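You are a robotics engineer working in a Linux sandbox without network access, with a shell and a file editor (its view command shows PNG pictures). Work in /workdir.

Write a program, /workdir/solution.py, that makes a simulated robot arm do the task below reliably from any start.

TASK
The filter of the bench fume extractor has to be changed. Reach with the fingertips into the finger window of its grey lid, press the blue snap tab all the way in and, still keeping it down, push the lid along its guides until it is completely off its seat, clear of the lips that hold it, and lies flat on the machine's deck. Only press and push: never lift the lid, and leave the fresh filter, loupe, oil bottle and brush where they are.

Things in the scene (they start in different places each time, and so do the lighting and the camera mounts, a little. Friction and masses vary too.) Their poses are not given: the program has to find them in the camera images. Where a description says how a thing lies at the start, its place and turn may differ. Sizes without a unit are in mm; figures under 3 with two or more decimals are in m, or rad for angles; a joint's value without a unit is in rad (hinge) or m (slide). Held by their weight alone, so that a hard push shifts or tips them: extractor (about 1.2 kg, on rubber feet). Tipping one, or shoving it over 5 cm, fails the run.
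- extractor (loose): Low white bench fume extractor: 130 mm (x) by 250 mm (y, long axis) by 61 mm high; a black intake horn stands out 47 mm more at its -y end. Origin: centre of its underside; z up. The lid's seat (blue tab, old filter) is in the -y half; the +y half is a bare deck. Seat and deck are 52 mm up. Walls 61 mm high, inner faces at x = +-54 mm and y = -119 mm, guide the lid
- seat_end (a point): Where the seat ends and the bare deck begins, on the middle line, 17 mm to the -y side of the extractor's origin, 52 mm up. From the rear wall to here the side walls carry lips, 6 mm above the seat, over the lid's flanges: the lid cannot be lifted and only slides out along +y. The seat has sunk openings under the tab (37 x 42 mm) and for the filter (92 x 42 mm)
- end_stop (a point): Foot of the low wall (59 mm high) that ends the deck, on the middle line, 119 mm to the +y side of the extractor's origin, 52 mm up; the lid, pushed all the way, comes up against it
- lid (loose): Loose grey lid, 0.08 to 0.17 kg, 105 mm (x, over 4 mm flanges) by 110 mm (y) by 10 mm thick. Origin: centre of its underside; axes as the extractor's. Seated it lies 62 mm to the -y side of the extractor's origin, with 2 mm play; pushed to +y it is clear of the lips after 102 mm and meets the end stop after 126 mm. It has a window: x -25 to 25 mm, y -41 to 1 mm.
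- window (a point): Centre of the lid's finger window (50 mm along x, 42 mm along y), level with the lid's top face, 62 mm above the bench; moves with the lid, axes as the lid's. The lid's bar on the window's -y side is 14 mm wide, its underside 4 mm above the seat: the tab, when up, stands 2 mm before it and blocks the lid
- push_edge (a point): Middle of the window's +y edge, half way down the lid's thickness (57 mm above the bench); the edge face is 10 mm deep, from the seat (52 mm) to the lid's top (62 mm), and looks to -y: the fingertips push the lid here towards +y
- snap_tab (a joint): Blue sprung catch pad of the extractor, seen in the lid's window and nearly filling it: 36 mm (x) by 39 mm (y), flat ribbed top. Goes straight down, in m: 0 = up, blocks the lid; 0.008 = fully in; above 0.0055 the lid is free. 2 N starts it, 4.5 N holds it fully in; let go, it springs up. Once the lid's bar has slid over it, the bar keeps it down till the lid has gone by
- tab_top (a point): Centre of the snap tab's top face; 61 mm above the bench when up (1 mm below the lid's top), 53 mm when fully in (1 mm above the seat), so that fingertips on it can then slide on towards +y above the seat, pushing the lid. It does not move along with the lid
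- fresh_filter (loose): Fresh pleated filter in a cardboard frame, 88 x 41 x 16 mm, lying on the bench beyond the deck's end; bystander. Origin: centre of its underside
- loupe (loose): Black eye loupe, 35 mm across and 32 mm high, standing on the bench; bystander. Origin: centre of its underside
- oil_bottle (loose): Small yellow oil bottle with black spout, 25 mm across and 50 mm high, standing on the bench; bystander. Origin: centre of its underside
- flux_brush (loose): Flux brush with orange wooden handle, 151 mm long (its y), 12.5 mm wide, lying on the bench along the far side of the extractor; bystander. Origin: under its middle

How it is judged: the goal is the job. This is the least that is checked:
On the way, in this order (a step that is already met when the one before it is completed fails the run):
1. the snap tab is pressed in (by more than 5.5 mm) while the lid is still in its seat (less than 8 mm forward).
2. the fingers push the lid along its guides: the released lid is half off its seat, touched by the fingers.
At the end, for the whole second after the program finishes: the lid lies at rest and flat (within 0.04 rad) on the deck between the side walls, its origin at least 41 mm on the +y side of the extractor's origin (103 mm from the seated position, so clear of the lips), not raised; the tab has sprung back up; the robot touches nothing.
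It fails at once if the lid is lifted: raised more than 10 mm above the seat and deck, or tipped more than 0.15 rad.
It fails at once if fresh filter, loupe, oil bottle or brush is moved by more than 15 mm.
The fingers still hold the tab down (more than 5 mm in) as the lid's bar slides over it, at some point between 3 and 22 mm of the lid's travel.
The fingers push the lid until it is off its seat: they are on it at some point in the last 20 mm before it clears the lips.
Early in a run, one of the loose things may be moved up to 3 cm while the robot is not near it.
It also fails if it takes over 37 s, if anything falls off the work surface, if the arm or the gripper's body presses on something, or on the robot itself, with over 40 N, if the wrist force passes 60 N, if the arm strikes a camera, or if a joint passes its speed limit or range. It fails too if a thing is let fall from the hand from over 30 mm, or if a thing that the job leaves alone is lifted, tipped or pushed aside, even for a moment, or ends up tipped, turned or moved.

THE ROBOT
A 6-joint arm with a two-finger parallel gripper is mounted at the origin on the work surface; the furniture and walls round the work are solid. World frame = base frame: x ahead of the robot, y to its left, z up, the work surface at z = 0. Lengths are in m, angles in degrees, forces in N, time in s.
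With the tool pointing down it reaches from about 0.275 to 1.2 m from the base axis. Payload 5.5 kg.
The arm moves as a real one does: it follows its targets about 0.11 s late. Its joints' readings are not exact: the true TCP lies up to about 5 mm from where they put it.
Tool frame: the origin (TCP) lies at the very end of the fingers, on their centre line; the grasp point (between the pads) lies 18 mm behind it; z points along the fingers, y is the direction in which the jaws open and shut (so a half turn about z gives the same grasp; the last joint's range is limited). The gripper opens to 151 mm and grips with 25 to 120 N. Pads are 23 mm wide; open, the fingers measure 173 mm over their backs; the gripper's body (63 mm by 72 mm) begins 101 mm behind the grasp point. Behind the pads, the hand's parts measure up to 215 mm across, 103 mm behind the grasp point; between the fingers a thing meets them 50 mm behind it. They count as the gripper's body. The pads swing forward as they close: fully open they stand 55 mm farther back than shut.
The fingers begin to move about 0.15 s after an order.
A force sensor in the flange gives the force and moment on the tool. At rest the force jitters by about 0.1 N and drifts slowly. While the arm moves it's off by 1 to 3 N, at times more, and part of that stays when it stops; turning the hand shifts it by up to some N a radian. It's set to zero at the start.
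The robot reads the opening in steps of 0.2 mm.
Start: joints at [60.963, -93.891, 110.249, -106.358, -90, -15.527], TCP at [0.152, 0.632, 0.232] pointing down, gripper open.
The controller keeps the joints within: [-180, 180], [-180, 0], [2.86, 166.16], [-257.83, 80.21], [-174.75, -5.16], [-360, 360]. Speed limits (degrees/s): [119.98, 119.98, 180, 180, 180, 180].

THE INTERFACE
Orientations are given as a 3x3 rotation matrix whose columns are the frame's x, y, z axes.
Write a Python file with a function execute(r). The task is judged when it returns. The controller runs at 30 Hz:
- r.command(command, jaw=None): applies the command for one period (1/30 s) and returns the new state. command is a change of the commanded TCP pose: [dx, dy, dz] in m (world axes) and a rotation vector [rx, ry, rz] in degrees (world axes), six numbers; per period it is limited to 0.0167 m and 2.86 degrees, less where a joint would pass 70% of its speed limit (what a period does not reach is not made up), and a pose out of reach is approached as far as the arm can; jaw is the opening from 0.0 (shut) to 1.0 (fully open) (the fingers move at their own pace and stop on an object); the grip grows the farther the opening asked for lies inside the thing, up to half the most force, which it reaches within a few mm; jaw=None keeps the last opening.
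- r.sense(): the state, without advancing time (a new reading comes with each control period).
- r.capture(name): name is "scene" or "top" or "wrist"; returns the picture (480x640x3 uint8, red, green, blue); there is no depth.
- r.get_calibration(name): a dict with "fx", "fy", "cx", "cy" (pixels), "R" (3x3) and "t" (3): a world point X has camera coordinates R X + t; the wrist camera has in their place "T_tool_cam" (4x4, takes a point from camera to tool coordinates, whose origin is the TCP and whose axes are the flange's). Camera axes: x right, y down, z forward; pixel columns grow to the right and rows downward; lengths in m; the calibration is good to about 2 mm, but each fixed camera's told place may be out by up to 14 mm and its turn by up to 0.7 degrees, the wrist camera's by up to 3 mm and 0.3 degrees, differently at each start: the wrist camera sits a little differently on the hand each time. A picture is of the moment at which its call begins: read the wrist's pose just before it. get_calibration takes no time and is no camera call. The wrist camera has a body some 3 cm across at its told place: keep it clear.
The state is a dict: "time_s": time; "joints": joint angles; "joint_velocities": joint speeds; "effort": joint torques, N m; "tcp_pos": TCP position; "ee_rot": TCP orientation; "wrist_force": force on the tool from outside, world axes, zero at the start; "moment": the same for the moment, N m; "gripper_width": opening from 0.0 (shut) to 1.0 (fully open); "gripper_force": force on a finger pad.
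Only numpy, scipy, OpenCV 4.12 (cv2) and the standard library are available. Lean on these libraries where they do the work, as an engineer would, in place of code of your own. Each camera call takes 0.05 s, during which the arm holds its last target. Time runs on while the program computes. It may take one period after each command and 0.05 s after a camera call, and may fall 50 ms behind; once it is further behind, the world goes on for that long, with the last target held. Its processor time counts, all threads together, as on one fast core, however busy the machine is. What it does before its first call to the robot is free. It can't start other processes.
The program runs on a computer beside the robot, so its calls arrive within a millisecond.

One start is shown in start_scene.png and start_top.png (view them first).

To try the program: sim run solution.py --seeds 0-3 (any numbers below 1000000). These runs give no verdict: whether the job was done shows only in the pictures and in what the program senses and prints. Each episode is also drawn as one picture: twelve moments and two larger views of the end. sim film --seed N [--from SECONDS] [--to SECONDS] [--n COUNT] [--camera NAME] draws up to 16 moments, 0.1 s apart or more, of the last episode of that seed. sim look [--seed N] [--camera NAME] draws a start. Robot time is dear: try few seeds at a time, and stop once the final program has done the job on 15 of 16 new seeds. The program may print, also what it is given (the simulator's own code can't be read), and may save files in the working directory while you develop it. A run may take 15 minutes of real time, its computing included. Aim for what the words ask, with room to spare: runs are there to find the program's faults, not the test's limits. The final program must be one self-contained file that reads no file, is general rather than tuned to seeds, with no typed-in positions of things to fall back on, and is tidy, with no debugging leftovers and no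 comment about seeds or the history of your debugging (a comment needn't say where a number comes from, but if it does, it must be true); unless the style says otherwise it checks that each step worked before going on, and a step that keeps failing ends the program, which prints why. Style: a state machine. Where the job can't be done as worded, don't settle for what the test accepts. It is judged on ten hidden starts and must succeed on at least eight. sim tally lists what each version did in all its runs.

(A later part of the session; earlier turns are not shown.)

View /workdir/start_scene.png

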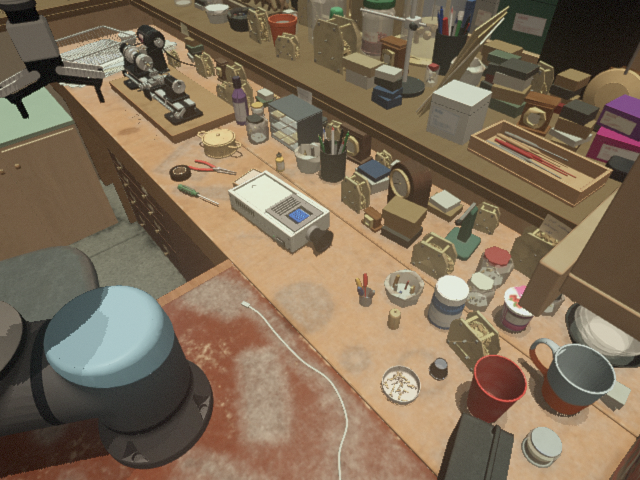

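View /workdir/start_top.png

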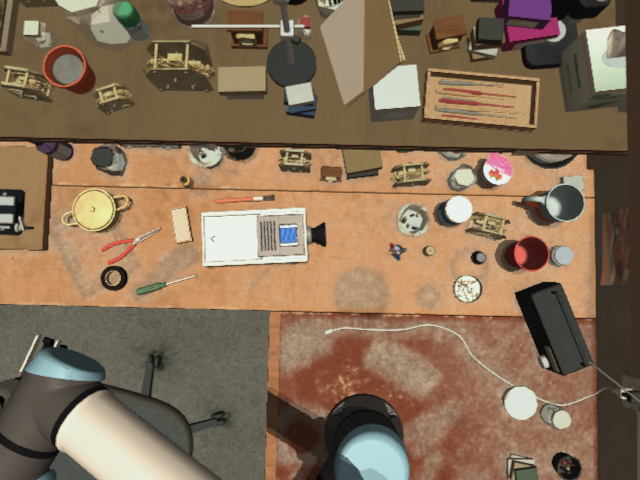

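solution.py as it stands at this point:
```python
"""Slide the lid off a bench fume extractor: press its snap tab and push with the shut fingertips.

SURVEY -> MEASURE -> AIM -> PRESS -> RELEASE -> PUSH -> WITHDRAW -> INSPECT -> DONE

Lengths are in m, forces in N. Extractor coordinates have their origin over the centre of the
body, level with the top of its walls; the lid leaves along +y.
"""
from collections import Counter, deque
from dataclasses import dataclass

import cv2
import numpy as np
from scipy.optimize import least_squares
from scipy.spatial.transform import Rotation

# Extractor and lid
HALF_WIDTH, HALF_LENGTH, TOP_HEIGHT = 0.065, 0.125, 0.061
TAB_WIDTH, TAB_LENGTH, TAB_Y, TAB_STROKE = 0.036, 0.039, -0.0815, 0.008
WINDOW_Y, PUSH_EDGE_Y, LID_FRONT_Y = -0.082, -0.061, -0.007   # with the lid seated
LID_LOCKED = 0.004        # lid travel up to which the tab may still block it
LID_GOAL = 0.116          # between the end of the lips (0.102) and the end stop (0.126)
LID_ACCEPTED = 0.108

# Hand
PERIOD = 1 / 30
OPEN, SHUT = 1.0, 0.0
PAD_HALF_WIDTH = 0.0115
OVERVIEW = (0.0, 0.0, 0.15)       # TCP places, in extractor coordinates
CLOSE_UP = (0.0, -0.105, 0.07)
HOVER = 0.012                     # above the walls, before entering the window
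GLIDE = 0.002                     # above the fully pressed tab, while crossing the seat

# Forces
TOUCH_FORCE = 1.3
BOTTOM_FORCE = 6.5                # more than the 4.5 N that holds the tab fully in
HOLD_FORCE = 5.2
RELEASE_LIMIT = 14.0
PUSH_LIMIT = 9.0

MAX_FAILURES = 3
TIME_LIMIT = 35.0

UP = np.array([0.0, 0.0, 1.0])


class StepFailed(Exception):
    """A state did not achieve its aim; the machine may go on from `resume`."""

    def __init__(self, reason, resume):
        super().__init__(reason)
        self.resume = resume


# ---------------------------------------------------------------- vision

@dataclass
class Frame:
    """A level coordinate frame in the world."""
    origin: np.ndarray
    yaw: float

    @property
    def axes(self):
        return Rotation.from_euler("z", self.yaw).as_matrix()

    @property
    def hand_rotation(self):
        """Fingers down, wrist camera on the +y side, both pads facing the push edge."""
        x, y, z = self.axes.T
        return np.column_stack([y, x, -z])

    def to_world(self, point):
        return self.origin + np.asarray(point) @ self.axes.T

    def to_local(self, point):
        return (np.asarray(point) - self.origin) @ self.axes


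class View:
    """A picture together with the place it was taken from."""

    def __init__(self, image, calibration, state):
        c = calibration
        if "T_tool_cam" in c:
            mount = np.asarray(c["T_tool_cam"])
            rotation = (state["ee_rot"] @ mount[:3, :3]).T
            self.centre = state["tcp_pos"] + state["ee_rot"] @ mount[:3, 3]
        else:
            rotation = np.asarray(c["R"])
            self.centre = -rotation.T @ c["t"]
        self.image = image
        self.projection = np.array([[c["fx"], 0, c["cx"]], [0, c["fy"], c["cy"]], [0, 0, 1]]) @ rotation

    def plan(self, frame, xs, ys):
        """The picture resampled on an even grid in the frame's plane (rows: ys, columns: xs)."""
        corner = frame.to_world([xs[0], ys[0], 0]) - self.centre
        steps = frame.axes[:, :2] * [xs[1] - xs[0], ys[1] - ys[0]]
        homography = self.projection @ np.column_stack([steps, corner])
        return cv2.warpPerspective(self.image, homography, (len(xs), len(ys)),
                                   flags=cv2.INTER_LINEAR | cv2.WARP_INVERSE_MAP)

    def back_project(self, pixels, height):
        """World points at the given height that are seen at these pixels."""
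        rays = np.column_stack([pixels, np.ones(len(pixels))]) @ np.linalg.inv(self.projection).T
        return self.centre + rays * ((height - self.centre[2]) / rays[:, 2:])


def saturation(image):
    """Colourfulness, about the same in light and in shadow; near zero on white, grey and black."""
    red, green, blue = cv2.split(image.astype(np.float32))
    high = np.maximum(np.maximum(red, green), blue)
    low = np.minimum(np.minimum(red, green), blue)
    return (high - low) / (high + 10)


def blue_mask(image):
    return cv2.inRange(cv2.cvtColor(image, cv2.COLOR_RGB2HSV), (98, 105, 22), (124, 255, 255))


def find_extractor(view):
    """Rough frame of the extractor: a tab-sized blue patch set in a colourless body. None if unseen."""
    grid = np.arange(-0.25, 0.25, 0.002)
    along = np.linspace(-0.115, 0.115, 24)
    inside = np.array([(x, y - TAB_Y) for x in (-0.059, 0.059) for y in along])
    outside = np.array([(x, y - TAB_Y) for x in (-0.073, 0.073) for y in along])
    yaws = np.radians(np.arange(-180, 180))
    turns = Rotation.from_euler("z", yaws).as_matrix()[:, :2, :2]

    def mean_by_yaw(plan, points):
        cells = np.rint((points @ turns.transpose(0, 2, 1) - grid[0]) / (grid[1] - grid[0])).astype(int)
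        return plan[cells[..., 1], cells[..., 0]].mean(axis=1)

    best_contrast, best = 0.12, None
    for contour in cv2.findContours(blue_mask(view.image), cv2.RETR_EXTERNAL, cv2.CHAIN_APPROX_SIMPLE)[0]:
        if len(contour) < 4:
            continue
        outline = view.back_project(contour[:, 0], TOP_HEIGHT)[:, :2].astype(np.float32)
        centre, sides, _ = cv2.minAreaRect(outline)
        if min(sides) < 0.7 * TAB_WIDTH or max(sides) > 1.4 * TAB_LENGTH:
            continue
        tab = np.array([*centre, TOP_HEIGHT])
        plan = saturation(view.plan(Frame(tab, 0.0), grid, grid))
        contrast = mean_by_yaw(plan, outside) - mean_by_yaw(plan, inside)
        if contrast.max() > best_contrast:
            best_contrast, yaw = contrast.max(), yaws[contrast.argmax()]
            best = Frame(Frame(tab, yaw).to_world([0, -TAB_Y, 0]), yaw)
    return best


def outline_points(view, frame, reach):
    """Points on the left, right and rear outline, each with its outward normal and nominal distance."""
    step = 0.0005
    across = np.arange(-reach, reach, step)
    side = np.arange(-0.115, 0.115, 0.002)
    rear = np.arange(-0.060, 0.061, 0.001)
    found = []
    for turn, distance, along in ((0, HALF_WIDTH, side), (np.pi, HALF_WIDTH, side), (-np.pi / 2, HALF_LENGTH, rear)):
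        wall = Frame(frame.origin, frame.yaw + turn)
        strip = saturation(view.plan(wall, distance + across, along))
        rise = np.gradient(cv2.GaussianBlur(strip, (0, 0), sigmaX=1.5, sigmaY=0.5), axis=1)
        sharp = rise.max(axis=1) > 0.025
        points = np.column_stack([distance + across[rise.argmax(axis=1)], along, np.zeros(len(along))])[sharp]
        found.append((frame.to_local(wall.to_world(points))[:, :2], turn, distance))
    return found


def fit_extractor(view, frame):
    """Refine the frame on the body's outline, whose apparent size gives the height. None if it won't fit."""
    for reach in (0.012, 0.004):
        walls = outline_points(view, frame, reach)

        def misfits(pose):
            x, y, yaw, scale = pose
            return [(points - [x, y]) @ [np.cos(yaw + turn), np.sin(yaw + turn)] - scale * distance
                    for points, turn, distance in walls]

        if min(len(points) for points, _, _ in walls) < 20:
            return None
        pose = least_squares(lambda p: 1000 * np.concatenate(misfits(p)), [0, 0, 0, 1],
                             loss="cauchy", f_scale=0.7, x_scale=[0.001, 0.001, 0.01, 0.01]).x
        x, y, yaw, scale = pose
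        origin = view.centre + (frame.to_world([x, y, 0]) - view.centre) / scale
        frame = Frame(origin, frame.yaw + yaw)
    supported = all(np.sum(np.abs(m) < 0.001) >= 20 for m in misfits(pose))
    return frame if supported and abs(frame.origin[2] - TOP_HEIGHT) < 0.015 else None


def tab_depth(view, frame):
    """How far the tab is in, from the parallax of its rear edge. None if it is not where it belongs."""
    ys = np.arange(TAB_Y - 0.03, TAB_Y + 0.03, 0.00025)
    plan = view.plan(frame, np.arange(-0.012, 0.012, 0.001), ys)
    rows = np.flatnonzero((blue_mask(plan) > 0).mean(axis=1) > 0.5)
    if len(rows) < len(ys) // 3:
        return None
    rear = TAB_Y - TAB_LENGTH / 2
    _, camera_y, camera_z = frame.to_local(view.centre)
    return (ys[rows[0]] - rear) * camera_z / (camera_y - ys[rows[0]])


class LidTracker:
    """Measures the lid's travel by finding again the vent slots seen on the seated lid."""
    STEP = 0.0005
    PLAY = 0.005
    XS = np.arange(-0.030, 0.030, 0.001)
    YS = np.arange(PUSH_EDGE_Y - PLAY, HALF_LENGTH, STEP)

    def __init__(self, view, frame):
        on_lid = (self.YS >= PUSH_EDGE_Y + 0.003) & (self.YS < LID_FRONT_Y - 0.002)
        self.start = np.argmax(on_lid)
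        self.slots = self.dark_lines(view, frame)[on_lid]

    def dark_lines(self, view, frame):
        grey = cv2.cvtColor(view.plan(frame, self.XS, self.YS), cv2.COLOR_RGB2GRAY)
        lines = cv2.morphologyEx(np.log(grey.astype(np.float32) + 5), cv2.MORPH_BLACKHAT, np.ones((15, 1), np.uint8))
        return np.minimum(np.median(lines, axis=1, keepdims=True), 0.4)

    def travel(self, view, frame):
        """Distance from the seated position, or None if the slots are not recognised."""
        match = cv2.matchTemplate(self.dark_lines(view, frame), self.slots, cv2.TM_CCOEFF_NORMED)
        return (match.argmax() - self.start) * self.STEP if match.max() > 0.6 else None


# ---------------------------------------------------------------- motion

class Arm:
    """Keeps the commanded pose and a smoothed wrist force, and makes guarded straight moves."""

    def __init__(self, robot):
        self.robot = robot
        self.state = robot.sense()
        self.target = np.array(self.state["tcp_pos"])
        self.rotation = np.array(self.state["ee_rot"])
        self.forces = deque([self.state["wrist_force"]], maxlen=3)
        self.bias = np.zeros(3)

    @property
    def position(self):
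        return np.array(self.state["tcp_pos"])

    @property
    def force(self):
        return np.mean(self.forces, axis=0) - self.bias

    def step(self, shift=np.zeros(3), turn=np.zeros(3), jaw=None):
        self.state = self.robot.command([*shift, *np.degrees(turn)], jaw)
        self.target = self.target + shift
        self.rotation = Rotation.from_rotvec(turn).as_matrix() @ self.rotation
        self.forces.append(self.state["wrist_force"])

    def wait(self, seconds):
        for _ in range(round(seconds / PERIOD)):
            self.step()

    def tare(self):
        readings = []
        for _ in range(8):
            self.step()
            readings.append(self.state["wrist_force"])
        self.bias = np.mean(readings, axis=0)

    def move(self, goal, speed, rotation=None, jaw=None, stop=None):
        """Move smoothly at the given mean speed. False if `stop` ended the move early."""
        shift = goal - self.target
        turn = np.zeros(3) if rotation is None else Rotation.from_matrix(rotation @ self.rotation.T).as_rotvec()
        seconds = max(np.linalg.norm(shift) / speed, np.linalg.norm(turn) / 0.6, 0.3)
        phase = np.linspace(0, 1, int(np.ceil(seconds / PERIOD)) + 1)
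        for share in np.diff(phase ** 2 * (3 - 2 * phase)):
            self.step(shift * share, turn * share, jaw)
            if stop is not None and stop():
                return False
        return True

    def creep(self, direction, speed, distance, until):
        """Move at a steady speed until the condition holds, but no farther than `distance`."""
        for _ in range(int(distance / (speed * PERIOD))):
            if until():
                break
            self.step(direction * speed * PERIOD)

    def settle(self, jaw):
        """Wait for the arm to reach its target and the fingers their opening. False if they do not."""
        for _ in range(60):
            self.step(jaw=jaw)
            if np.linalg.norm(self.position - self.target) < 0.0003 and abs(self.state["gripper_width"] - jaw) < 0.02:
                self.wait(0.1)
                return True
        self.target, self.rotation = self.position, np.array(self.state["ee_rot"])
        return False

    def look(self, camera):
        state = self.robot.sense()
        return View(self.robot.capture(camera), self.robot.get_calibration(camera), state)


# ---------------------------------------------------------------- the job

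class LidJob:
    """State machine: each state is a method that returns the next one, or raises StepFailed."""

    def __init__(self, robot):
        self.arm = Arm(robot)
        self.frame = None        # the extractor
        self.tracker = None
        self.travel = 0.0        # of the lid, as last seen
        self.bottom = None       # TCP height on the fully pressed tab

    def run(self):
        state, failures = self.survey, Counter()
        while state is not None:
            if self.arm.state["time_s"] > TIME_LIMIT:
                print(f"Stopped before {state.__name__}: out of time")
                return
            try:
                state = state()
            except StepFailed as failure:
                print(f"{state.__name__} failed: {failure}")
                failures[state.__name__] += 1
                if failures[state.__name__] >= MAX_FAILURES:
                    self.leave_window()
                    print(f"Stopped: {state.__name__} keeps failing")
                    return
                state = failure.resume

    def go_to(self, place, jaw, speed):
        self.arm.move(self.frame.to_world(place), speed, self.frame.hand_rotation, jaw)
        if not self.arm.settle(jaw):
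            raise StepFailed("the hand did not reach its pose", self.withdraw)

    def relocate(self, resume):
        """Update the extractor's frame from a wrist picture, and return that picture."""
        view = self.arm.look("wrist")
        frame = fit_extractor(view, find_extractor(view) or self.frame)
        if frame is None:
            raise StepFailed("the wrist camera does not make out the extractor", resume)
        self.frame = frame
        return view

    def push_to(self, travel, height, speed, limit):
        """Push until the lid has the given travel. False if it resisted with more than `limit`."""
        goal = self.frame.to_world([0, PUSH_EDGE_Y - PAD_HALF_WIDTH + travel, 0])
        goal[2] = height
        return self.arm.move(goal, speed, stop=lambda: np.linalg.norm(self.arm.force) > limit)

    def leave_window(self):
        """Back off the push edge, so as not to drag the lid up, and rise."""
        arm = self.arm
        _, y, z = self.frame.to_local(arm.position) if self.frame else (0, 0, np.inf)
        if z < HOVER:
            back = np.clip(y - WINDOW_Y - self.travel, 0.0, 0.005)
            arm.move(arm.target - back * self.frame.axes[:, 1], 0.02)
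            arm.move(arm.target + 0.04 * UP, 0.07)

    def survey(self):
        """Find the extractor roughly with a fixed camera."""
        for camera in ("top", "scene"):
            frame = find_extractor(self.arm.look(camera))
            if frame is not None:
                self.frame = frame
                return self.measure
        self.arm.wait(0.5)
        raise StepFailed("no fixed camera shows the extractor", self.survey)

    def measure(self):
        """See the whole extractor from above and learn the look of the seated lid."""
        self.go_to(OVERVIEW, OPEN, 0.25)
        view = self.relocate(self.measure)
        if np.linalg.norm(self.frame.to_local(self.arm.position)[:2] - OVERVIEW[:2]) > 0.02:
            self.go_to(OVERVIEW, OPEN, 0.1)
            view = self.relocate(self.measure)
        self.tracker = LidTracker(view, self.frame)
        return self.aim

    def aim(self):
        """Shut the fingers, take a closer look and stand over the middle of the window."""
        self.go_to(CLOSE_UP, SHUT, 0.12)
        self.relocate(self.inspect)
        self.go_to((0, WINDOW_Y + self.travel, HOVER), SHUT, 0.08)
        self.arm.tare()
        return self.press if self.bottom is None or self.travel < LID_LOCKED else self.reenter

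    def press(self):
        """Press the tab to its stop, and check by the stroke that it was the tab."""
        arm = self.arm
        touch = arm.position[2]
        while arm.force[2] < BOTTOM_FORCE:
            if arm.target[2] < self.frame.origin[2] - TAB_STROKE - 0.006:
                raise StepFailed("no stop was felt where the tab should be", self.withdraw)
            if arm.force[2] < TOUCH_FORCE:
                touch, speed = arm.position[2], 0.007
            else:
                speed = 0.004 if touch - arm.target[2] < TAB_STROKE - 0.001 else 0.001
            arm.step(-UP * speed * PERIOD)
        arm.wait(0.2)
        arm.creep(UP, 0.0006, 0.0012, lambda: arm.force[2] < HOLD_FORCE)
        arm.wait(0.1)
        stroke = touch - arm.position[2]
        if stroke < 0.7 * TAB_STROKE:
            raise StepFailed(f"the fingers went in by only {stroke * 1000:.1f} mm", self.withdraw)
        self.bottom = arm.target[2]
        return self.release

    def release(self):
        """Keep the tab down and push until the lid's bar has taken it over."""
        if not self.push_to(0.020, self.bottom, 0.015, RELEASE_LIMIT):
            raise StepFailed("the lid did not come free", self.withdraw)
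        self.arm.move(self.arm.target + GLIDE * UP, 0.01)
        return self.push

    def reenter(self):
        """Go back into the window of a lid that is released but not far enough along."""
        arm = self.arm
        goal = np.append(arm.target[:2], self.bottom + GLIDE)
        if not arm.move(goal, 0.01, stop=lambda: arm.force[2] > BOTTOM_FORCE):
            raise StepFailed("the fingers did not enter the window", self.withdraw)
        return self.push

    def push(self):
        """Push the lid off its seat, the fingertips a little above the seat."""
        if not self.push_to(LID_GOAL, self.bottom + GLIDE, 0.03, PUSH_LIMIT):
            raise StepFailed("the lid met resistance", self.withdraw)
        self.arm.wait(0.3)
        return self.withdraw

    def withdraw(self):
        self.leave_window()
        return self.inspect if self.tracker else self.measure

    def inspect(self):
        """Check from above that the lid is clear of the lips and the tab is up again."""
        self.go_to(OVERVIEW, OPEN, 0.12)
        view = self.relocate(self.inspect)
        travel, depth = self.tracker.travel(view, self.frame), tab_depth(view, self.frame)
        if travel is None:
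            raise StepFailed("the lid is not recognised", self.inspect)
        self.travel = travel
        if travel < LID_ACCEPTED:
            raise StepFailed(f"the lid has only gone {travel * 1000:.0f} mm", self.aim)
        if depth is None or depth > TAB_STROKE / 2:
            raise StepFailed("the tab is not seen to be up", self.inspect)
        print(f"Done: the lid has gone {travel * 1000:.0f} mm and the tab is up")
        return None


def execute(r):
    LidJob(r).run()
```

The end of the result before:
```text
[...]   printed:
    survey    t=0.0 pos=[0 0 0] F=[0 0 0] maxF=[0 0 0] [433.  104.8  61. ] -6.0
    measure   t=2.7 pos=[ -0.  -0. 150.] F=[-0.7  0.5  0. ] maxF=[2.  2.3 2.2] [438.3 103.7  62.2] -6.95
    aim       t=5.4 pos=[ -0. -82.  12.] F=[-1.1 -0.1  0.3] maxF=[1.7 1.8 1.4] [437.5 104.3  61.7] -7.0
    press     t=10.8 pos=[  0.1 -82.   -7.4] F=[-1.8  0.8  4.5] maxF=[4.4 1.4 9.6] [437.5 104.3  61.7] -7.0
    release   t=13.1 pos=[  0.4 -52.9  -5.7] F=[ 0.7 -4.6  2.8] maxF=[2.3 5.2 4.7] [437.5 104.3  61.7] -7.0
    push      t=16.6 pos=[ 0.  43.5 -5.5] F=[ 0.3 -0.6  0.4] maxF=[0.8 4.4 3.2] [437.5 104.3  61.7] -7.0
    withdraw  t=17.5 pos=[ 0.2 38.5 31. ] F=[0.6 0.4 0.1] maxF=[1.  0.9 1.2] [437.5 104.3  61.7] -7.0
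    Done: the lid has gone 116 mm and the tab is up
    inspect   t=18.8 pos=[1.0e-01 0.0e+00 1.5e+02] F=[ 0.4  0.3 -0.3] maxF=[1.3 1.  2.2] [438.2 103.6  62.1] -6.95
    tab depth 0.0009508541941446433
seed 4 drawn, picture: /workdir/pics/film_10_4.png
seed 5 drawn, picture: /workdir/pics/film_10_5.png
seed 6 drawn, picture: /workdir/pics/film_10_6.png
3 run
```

```bash
cd /workdir; sed -i 's/^HOVER = 0.012 /HOVER = 0.015 /' solution.py
cat solution.py tail.txt > f1.py; cat >> f1.py <<'E'
_push = LidJob.push
def push(self):
    global LID_GOAL
    LID_GOAL = 0.116 if getattr(self,'again',0) else 0.070
    self.again = 1
    return _push(self)
LidJob.push = push
E
cat solution.py tail.txt > f2.py; cat >> f2.py <<'E'
_press = LidJob.press
def press(self):
    if not getattr(self,'again',0):
        self.arm.move(self.arm.target+0.016*self.frame.axes[:,1],0.05); self.arm.wait(0.2)
    self.again = 1
    return _press(self)
LidJob.press = press
E
sim run f1.py --seeds 7; sim run f2.py --seeds 8
```

```text
seed 7: ran (28.32 s)
  peaks (forces smoothed over 0.04 s; joint_speed as a share of its limit): {'wrist_N': 10.39, 'joint_speed': 0.37}
  printed:
    survey    t=0.0 pos=[0 0 0] F=[0 0 0] maxF=[0 0 0] [475.7 164.9  61. ] -13.0
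    measure   t=2.6 pos=[ -0.  -0. 150.] F=[-0.4  0.4  0.2] maxF=[2.3 2.3 1.9] [475.9 159.9  60.7] -13.31
    aim       t=5.3 pos=[ -0. -82.  15.] F=[-0.3 -0.4  0.4] maxF=[0.9 1.3 1.3] [475.  160.8  60.2] -13.35
    press     t=10.9 pos=[  0.1 -82.   -5.9] F=[-2.1  0.2  4.2] maxF=[4.6 0.7 9.2] [475.  160.8  60.2] -13.35
    release   t=13.2 pos=[  0.3 -52.8  -4.4] F=[ 0.  -3.8  3.4] maxF=[2.  4.6 4.3] [475.  160.8  60.2] -13.35
    push      t=15.2 pos=[ 0.  -2.5 -4.1] F=[ 0.2 -0.3 -0.4] maxF=[0.9 4.3 3.2] [475.  160.8  60.2] -13.35
    withdraw  t=16.1 pos=[ 0.2 -7.5 32.4] F=[-0.6 -0.3  0.8] maxF=[1.  0.8 2. ] [475.  160.8  60.2] -13.35
    inspect   t=17.3 pos=[  0.   0. 150.] F=[ 0.2  0.  -0.7] maxF=[1.2 1.1 3. ] [475.8 159.9  60.6] -13.32
    inspect failed: the lid has only gone 70 mm
    aim       t=20.6 pos=[ -0.  -12.5  15. ] F=[ 0.2  0.  -0.3] maxF=[1.6 1.5 1.5] [475.  160.8  60.2] -13.34
    reenter   t=22.6 pos=[ -0.  -12.5  -3.9] F=[-0.1  0.1  0.3] maxF=[0.5 0.5 0.6] [475.  160.8  60.2] -13.34
    push      t=24.8 pos=[-0.  43.5 -4.1] F=[-0.2 -0.7  0. ] maxF=[0.7 1.  0.8] [475.  160.8  60.2] -13.34
    withdraw  t=25.6 pos=[ 0.2 38.6 32.4] F=[-0.  -0.5  0.7] maxF=[0.7 0.6 1.1] [475.  160.8  60.2] -13.34
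    Done: the lid has gone 116 mm and the tab is up
    inspect   t=26.9 pos=[1.0e-01 0.0e+00 1.5e+02] F=[-0.   0.1 -0.6] maxF=[1.2 1.  2. ] [475.8 159.8  60.6] -13.32
    tab depth 0.0014269838842921856
seed 7 drawn, picture: /workdir/pics/film_11_7.png
1 run
seed 8: ran (28.42 s)
  peaks (forces smoothed over 0.04 s; joint_speed as a share of its limit): {'wrist_N': 14.83, 'joint_speed': 0.41}
  printed:
    survey    t=0.0 pos=[0 0 0] F=[0 0 0] maxF=[0 0 0] [411.8 134.4  61. ] 11.0
    measure   t=2.5 pos=[ -0.  -0. 150.] F=[ 2.5 -1.3  0. ] maxF=[4.  2.6 1.7] [415.8 135.2  60.1] 10.55
    aim       t=5.3 pos=[  0. -82.  15.] F=[ 2.6 -1.4  0.2] maxF=[3.2 2.2 1.2] [414.9 135.8  59.8] 10.56
    press     t=8.8 pos=[  0.5 -66.2   3.4] F=[ 1.1 -0.3  4.4] maxF=[ 3.3  1.8 14.5] [414.9 135.8  59.8] 10.56
    press failed: the fingers went in by only 0.2 mm
    withdraw  t=9.8 pos=[  0.2 -71.1  39.4] F=[ 0.5 -0.   0.4] maxF=[1.1 9.1 8.8] [414.9 135.8  59.8] 10.56
    inspect   t=11.1 pos=[  0.  -0. 150.] F=[-0.1 -0.1 -0.5] maxF=[1.3 1.4 1.4] [415.8 135.3  60.2] 10.53
    inspect failed: the lid has only gone -0 mm
    aim       t=13.8 pos=[ -0.  -82.5  15. ] F=[0.  0.1 0. ] maxF=[1.  1.6 1.4] [414.9 135.7  59.7] 10.56
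    press     t=19.1 pos=[  0.1 -82.5  -5.5] F=[-2.   1.2  4. ] maxF=[4.2 2.5 9.3] [414.9 135.7  59.7] 10.56
    release   t=21.4 pos=[  0.4 -53.   -3.7] F=[-0.1 -3.5  3. ] maxF=[2.2 4.7 4.3] [414.9 135.7  59.7] 10.56
    push      t=24.9 pos=[ 0.  43.5 -3.6] F=[ 0.1 -0.3  0. ] maxF=[0.7 3.9 3.7] [414.9 135.7  59.7] 10.56
    withdraw  t=25.8 pos=[ 0.2 38.5 32.9] F=[-0.1 -0.1  0. ] maxF=[0.6 1.  1.6] [414.9 135.7  59.7] 10.56
    Done: the lid has gone 116 mm and the tab is up
    inspect   t=27.0 pos=[ 1.0e-01 -0.0e+00  1.5e+02] F=[-0.   0.1 -0.4] maxF=[0.9 1.  1.9] [415.8 135.2  60.1] 10.54
    tab depth 0.00095056455489214
seed 8 drawn, picture: /workdir/pics/film_12_8.png
1 run
```

```bash
cd /workdir; python3 - <<'E'
s=open('solution.py').read()
a=s.index('        arm = self.arm\n        _, y, z'); b=s.index('    def survey')
s=s[:a]+'''        arm = self.arm
        if self.pushing:
            arm.move(arm.target - 0.005 * self.frame.axes[:, 1], 0.02)
            self.pushing = False
        if arm.position[2] < TOP_HEIGHT + 2 * HOVER:
            arm.move(arm.target + 0.04 * UP, 0.07)

'''+s[b:]
s=s.replace("        goal[2] = height\n","        goal[2] = height\n        self.pushing = True\n")
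s=s.replace("on the fully pressed tab\n","on the fully pressed tab\n        self.pushing = False     # the fingers may be against the push edge\n")
s=s.replace("SURVEY -> MEASURE -> AIM -> PRESS -> RELEASE -> PUSH -> WITHDRAW -> INSPECT -> DONE\n","States: survey -> measure -> aim -> press -> release -> push -> withdraw -> inspect.\nIf the lid is found short of its goal, the job goes back to aim, then to press (lid still locked)\nor reenter (lid released).\n")
open('solution.py','w').write(s)
E
sim run solution.py --seeds 100-103; sim run solution.py --seeds 104-107
```

```text
seed 100: ran (19.97 s)
  peaks (forces smoothed over 0.04 s; joint_speed as a share of its limit): {'wrist_N': 10.06, 'joint_speed': 0.39}
  printed:
    Done: the lid has gone 115 mm and the tab is up
seed 101: ran (19.87 s)
  peaks (forces smoothed over 0.04 s; joint_speed as a share of its limit): {'wrist_N': 9.82, 'joint_speed': 0.34}
  printed:
    Done: the lid has gone 114 mm and the tab is up
seed 102: ran (19.57 s)
  peaks (forces smoothed over 0.04 s; joint_speed as a share of its limit): {'wrist_N': 10.5, 'joint_speed': 0.37}
  printed:
    Done: the lid has gone 118 mm and the tab is up
seed 103: ran (20.52 s)
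  peaks (forces smoothed over 0.04 s; joint_speed as a share of its limit): {'wrist_N': 10.07, 'joint_speed': 0.37}
  printed:
    Done: the lid has gone 116 mm and the tab is up
seed 100 drawn, picture: /workdir/pics/film_16_100.png
seed 101 drawn, picture: /workdir/pics/film_16_101.png
seed 102 drawn, picture: /workdir/pics/film_16_102.png
seed 103 drawn, picture: /workdir/pics/film_16_103.png
4 run
seed 104: ran (20.38 s)
  peaks (forces smoothed over 0.04 s; joint_speed as a share of its limit): {'wrist_N': 9.74, 'joint_speed': 0.35}
  printed:
    Done: the lid has gone 115 mm and the tab is up
seed 105: ran (20.45 s)
  peaks (forces smoothed over 0.04 s; joint_speed as a share of its limit): {'wrist_N': 10.29, 'joint_speed': 0.36}
  printed:
    Done: the lid has gone 118 mm and the tab is up
seed 106: ran (20.1 s)
  peaks (forces smoothed over 0.04 s; joint_speed as a share of its limit): {'wrist_N': 10.13, 'joint_speed': 0.36}
  printed:
    Done: the lid has gone 118 mm and the tab is up
seed 107: ran (19.8 s)
  peaks (forces smoothed over 0.04 s; joint_speed as a share of its limit): {'wrist_N': 10.57, 'joint_speed': 0.39}
  printed:
    Done: the lid has gone 118 mm and the tab is up
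seed 104 drawn, picture: /workdir/pics/film_20_104.png
seed 105 drawn, picture: /workdir/pics/film_20_105.png
seed 106 drawn, picture: /workdir/pics/film_20_106.png
seed 107 drawn, picture: /workdir/pics/film_20_107.png
4 run
```

```bash
cd /workdir; sim run solution.py --seeds 108-111; sim run solution.py --seeds 112-115; python3 -c "
import cv2,numpy as np,glob
T=[cv2.imread(glob.glob(f'pics/film_*_{s}.png')[0])[675:1035,130:530] for s in range(100,116)]
cv2.imwrite('m.png',np.vstack([np.hstack(T[i:i+4]) for i in range(0,16,4)]))"; sim film --seed 112 --from 10 --to 18 --n 12 --camera wrist; sim tally
```

View /workdir/m.png

```text
seed 108: ran (19.87 s)
  peaks (forces smoothed over 0.04 s; joint_speed as a share of its limit): {'wrist_N': 10.21, 'joint_speed': 0.41}
  printed:
    Done: the lid has gone 116 mm and the tab is up
seed 109: ran (20.52 s)
  peaks (forces smoothed over 0.04 s; joint_speed as a share of its limit): {'wrist_N': 9.81, 'joint_speed': 0.38}
  printed:
    Done: the lid has gone 118 mm and the tab is up
seed 110: ran (20.78 s)
  peaks (forces smoothed over 0.04 s; joint_speed as a share of its limit): {'wrist_N': 10.1, 'joint_speed': 0.38}
  printed:
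    Done: the lid has gone 115 mm and the tab is up
seed 111: ran (20.07 s)
  peaks (forces smoothed over 0.04 s; joint_speed as a share of its limit): {'wrist_N': 10.02, 'joint_speed': 0.39}
  printed:
    Done: the lid has gone 117 mm and the tab is up
seed 108 drawn, picture: /workdir/pics/film_24_108.png
seed 109 drawn, picture: /workdir/pics/film_24_109.png
seed 110 drawn, picture: /workdir/pics/film_24_110.png
seed 111 drawn, picture: /workdir/pics/film_24_111.png
4 run
seed 112: ran (20.42 s)
  peaks (forces smoothed over 0.04 s; joint_speed as a share of its limit): {'wrist_N': 9.48, 'joint_speed': 0.36}
  printed:
    Done: the lid has gone 118 mm and the tab is up
seed 113: ran (20.03 s)
  peaks (forces smoothed over 0.04 s; joint_speed as a share of its limit): {'wrist_N': 10.38, 'joint_speed': 0.38}
  printed:
    Done: the lid has gone 119 mm and the tab is up
seed 114: ran (20.28 s)
  peaks (forces smoothed over 0.04 s; joint_speed as a share of its limit): {'wrist_N': 9.93, 'joint_speed': 0.39}
  printed:
    Done: the lid has gone 116 mm and the tab is up
seed 115: ran (19.53 s)
  peaks (forces smoothed over 0.04 s; joint_speed as a share of its limit): {'wrist_N': 9.98, 'joint_speed': 0.4}
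  printed:
    Done: the lid has gone 120 mm and the tab is up
seed 112 drawn, picture: /workdir/pics/film_28_112.png
seed 113 drawn, picture: /workdir/pics/film_28_113.png
seed 114 drawn, picture: /workdir/pics/film_28_114.png
seed 115 drawn, picture: /workdir/pics/film_28_115.png
4 run
picture: /workdir/pics/part_0_112.png
version 1, probe.py: 1 runs, on seeds 1; peak wrist force 0 N, highest fall 0 mm, largest shift of a thing to be left alone 0 mm
version 2, probe.py: 2 runs, on seeds 3-4; peak wrist force 1 N, highest fall 0 mm, largest shift of a thing to be left alone 0 mm
version 3, dbg.py: 1 runs, on seeds 3; peak wrist force 18 N, highest fall 0 mm, largest shift of a thing to be left alone 0 mm
version 4, dbg.py: 6 runs, on seeds 0-2,4-6; peak wrist force 10 N, highest fall 0 mm, largest shift of a thing to be left alone 0 mm
version 5, f1.py: 1 runs, on seeds 7; peak wrist force 10 N, highest fall 0 mm, largest shift of a thing to be left alone 0 mm
version 6, f2.py: 1 runs, on seeds 8; peak wrist force 15 N, highest fall 0 mm, largest shift of a thing to be left alone 0 mm
version 7, solution.py as it stands: 16 runs, on seeds 100-115; peak wrist force 11 N, highest fall 0 mm, largest shift of a thing to be left alone 0 mm
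```

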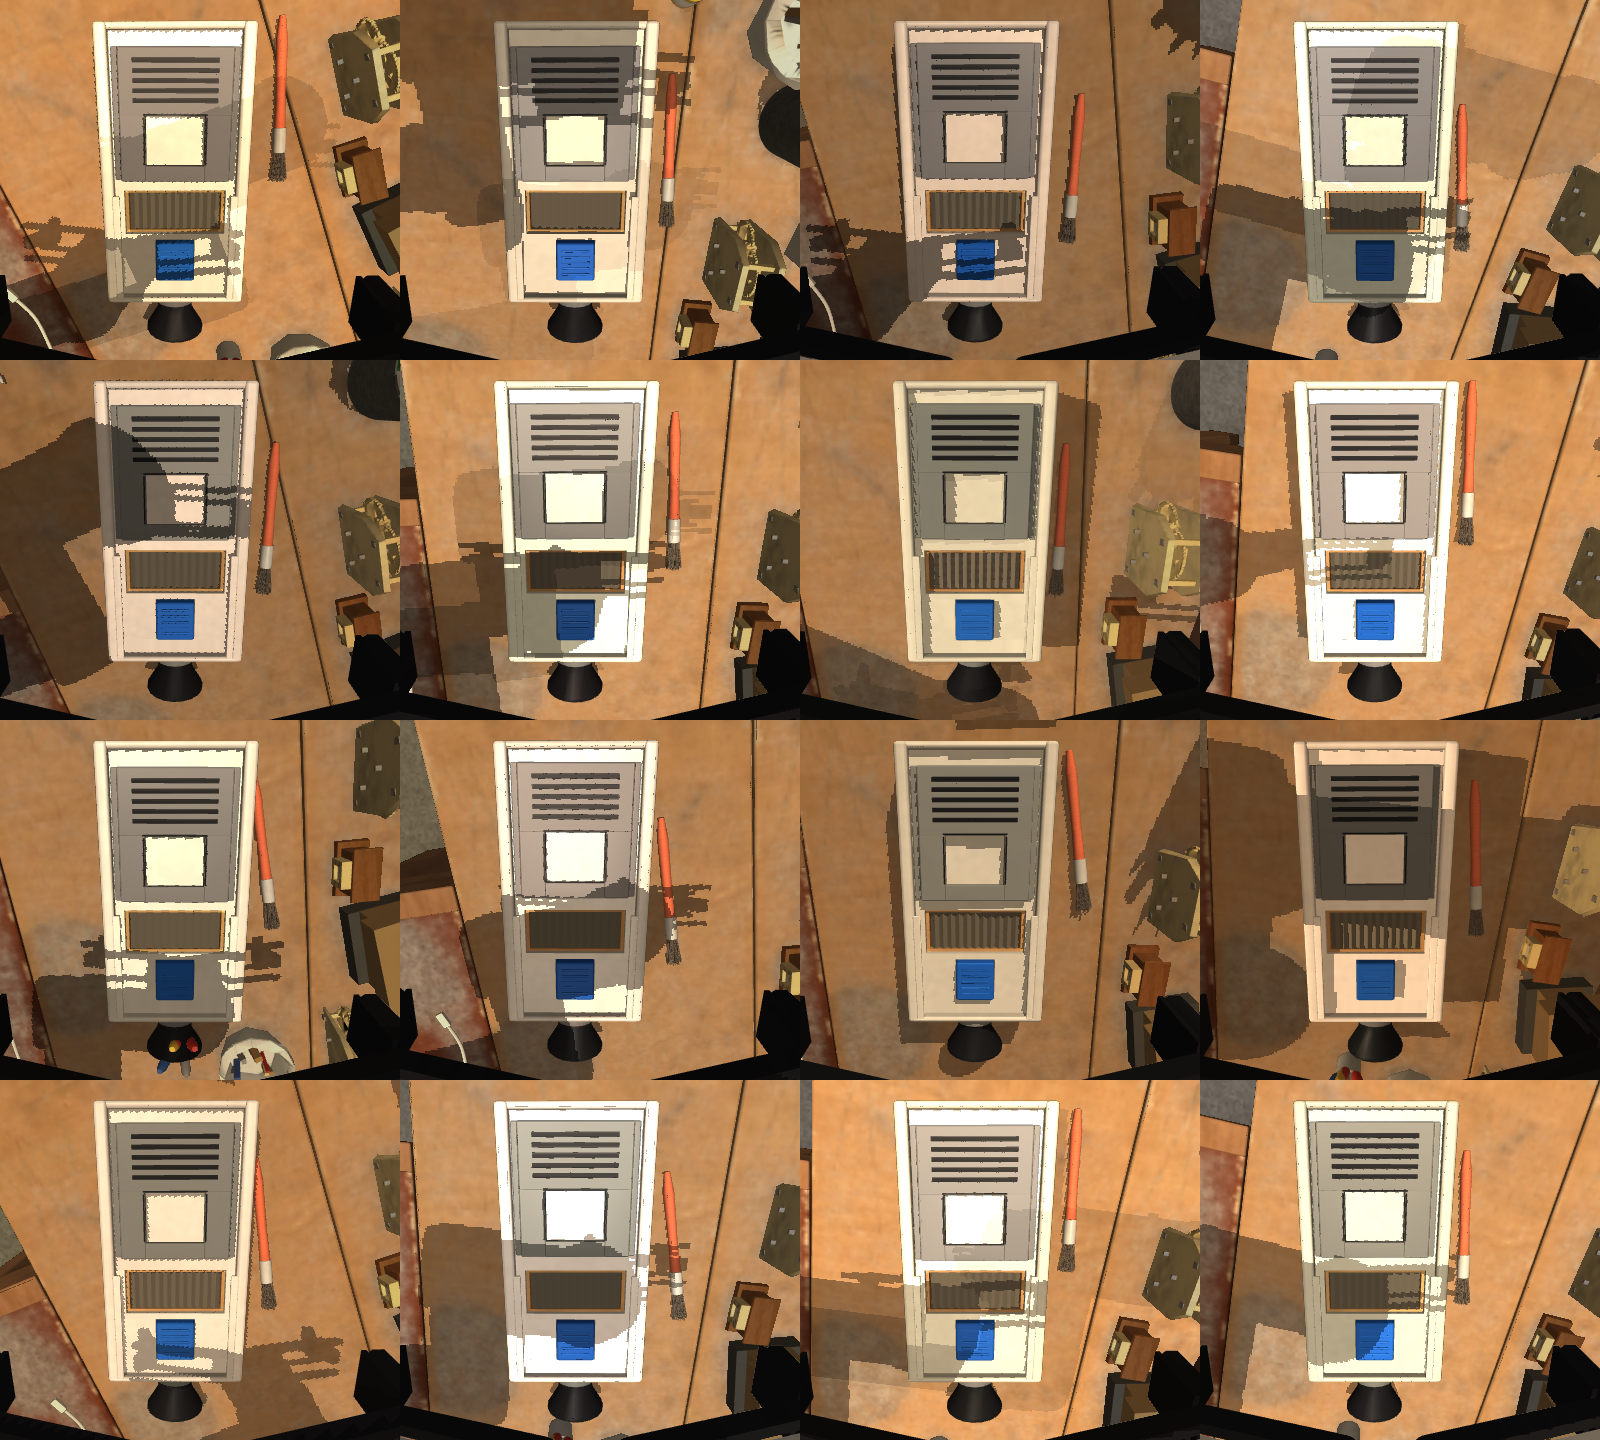

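View /workdir/pics/part_0_112.png

```bash
cd /workdir; rm -rf dbg.py f1.py f2.py probe.py t1.py t2.py plot.py tail.txt m.png d __pycache__; sed -n '1,45p;275,430p' solution.py
```

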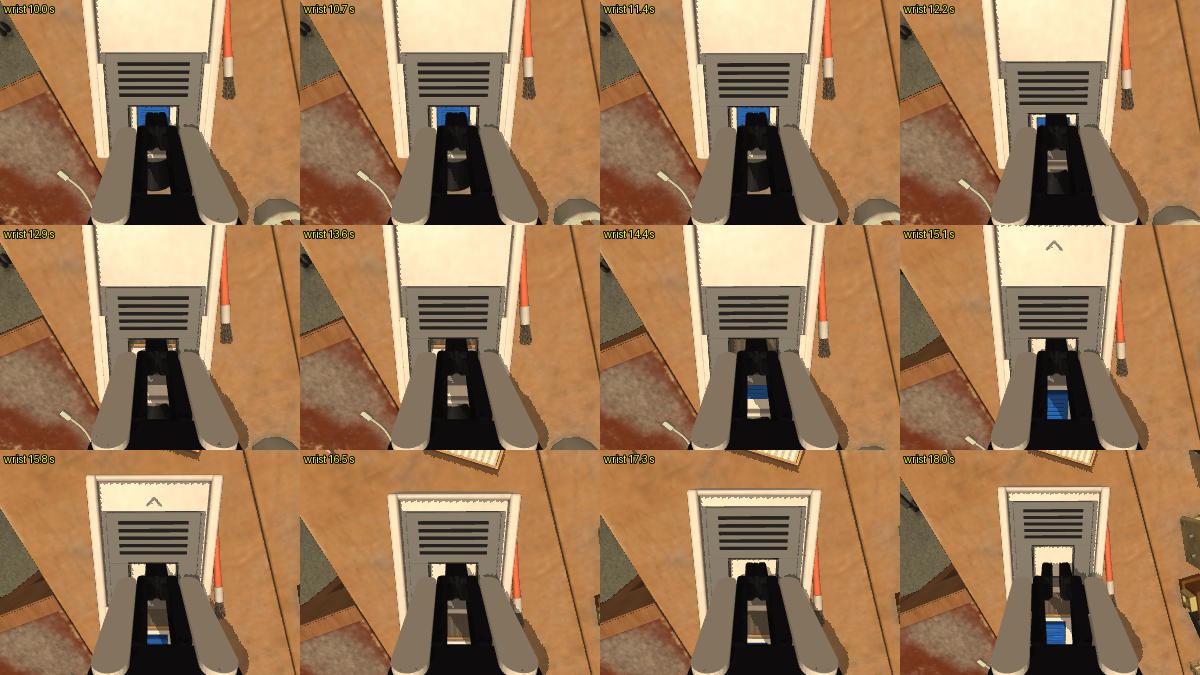

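```text
"""Slide the lid off a bench fume extractor: press its snap tab and push with the shut fingertips.

States: survey -> measure -> aim -> press -> release -> push -> withdraw -> inspect.
If the lid is found short of its goal, the job goes back to aim, then to press (lid still locked)
or reenter (lid released).

Lengths are in m, forces in N. Extractor coordinates have their origin over the centre of the
body, level with the top of its walls; the lid leaves along +y.
"""
from collections import Counter, deque
from dataclasses import dataclass

import cv2
import numpy as np
from scipy.optimize import least_squares
from scipy.spatial.transform import Rotation

# Extractor and lid
HALF_WIDTH, HALF_LENGTH, TOP_HEIGHT = 0.065, 0.125, 0.061
TAB_WIDTH, TAB_LENGTH, TAB_Y, TAB_STROKE = 0.036, 0.039, -0.0815, 0.008
WINDOW_Y, PUSH_EDGE_Y, LID_FRONT_Y = -0.082, -0.061, -0.007   # with the lid seated
LID_LOCKED = 0.004        # lid travel up to which the tab may still block it
LID_GOAL = 0.116          # between the end of the lips (0.102) and the end stop (0.126)
LID_ACCEPTED = 0.108

# Hand
PERIOD = 1 / 30
OPEN, SHUT = 1.0, 0.0
PAD_HALF_WIDTH = 0.0115
OVERVIEW = (0.0, 0.0, 0.15)       # TCP places, in extractor coordinates
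CLOSE_UP = (0.0, -0.105, 0.07)
HOVER = 0.015                     # above the walls, before entering the window
GLIDE = 0.002                     # above the fully pressed tab, while crossing the seat

# Forces
TOUCH_FORCE = 1.3
BOTTOM_FORCE = 6.5                # more than the 4.5 N that holds the tab fully in
HOLD_FORCE = 5.2
RELEASE_LIMIT = 14.0
PUSH_LIMIT = 9.0

MAX_FAILURES = 3
TIME_LIMIT = 35.0

UP = np.array([0.0, 0.0, 1.0])
    def creep(self, direction, speed, distance, until):
        """Move at a steady speed until the condition holds, but no farther than `distance`."""
        for _ in range(int(distance / (speed * PERIOD))):
            if until():
                break
            self.step(direction * speed * PERIOD)

    def settle(self, jaw):
        """Wait for the arm to reach its target and the fingers their opening. False if they do not."""
        for _ in range(60):
            self.step(jaw=jaw)
            if np.linalg.norm(self.position - self.target) < 0.0003 and abs(self.state["gripper_width"] - jaw) < 0.02:
                self.wait(0.1)
                return True
        self.target, self.rotation = self.position, np.array(self.state["ee_rot"])
        return False

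    def look(self, camera):
        state = self.robot.sense()
        return View(self.robot.capture(camera), self.robot.get_calibration(camera), state)


# ---------------------------------------------------------------- the job

class LidJob:
    """State machine: each state is a method that returns the next one, or raises StepFailed."""

    def __init__(self, robot):
        self.arm = Arm(robot)
        self.frame = None        # the extractor
        self.tracker = None
        self.travel = 0.0        # of the lid, as last seen
        self.bottom = None       # TCP height on the fully pressed tab
        self.pushing = False     # the fingers may be against the push edge

    def run(self):
        state, failures = self.survey, Counter()
        while state is not None:
            if self.arm.state["time_s"] > TIME_LIMIT:
                print(f"Stopped before {state.__name__}: out of time")
                return
            try:
                state = state()
            except StepFailed as failure:
                print(f"{state.__name__} failed: {failure}")
                failures[state.__name__] += 1
                if failures[state.__name__] >= MAX_FAILURES:
                    self.leave_window()
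                    print(f"Stopped: {state.__name__} keeps failing")
                    return
                state = failure.resume

    def go_to(self, place, jaw, speed):
        self.arm.move(self.frame.to_world(place), speed, self.frame.hand_rotation, jaw)
        if not self.arm.settle(jaw):
            raise StepFailed("the hand did not reach its pose", self.withdraw)

    def relocate(self, resume):
        """Update the extractor's frame from a wrist picture, and return that picture."""
        view = self.arm.look("wrist")
        frame = fit_extractor(view, find_extractor(view) or self.frame)
        if frame is None:
            raise StepFailed("the wrist camera does not make out the extractor", resume)
        self.frame = frame
        return view

    def push_to(self, travel, height, speed, limit):
        """Push until the lid has the given travel. False if it resisted with more than `limit`."""
        goal = self.frame.to_world([0, PUSH_EDGE_Y - PAD_HALF_WIDTH + travel, 0])
        goal[2] = height
        self.pushing = True
        return self.arm.move(goal, speed, stop=lambda: np.linalg.norm(self.arm.force) > limit)

    def leave_window(self):
        """Back off the push edge, so as not to drag the lid up, and rise."""
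        arm = self.arm
        if self.pushing:
            arm.move(arm.target - 0.005 * self.frame.axes[:, 1], 0.02)
            self.pushing = False
        if arm.position[2] < TOP_HEIGHT + 2 * HOVER:
            arm.move(arm.target + 0.04 * UP, 0.07)

    def survey(self):
        """Find the extractor roughly with a fixed camera."""
        for camera in ("top", "scene"):
            frame = find_extractor(self.arm.look(camera))
            if frame is not None:
                self.frame = frame
                return self.measure
        self.arm.wait(0.5)
        raise StepFailed("no fixed camera shows the extractor", self.survey)

    def measure(self):
        """See the whole extractor from above and learn the look of the seated lid."""
        self.go_to(OVERVIEW, OPEN, 0.25)
        view = self.relocate(self.measure)
        if np.linalg.norm(self.frame.to_local(self.arm.position)[:2] - OVERVIEW[:2]) > 0.02:
            self.go_to(OVERVIEW, OPEN, 0.1)
            view = self.relocate(self.measure)
        self.tracker = LidTracker(view, self.frame)
        return self.aim

    def aim(self):
        """Shut the fingers, take a closer look and stand over the middle of the window."""
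        self.go_to(CLOSE_UP, SHUT, 0.12)
        self.relocate(self.inspect)
        self.go_to((0, WINDOW_Y + self.travel, HOVER), SHUT, 0.08)
        self.arm.tare()
        return self.press if self.bottom is None or self.travel < LID_LOCKED else self.reenter

    def press(self):
        """Press the tab to its stop, and check by the stroke that it was the tab."""
        arm = self.arm
        touch = arm.position[2]
        while arm.force[2] < BOTTOM_FORCE:
            if arm.target[2] < self.frame.origin[2] - TAB_STROKE - 0.006:
                raise StepFailed("no stop was felt where the tab should be", self.withdraw)
            if arm.force[2] < TOUCH_FORCE:
                touch, speed = arm.position[2], 0.007
            else:
                speed = 0.004 if touch - arm.target[2] < TAB_STROKE - 0.001 else 0.001
            arm.step(-UP * speed * PERIOD)
        arm.wait(0.2)
        arm.creep(UP, 0.0006, 0.0012, lambda: arm.force[2] < HOLD_FORCE)
        arm.wait(0.1)
        stroke = touch - arm.position[2]
        if stroke < 0.7 * TAB_STROKE:
            raise StepFailed(f"the fingers went in by only {stroke * 1000:.1f} mm", self.withdraw)
        self.bottom = arm.target[2]
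        return self.release

    def release(self):
        """Keep the tab down and push until the lid's bar has taken it over."""
        if not self.push_to(0.020, self.bottom, 0.015, RELEASE_LIMIT):
            raise StepFailed("the lid did not come free", self.withdraw)
        self.arm.move(self.arm.target + GLIDE * UP, 0.01)
        return self.push

    def reenter(self):
        """Go back into the window of a lid that is released but not far enough along."""
        arm = self.arm
        goal = np.append(arm.target[:2], self.bottom + GLIDE)
        if not arm.move(goal, 0.01, stop=lambda: arm.force[2] > BOTTOM_FORCE):
            raise StepFailed("the fingers did not enter the window", self.withdraw)
        return self.push

    def push(self):
        """Push the lid off its seat, the fingertips a little above the seat."""
        if not self.push_to(LID_GOAL, self.bottom + GLIDE, 0.03, PUSH_LIMIT):
            raise StepFailed("the lid met resistance", self.withdraw)
        self.arm.wait(0.3)
        return self.withdraw

    def withdraw(self):
        self.leave_window()
        return self.inspect if self.tracker else self.measure
```

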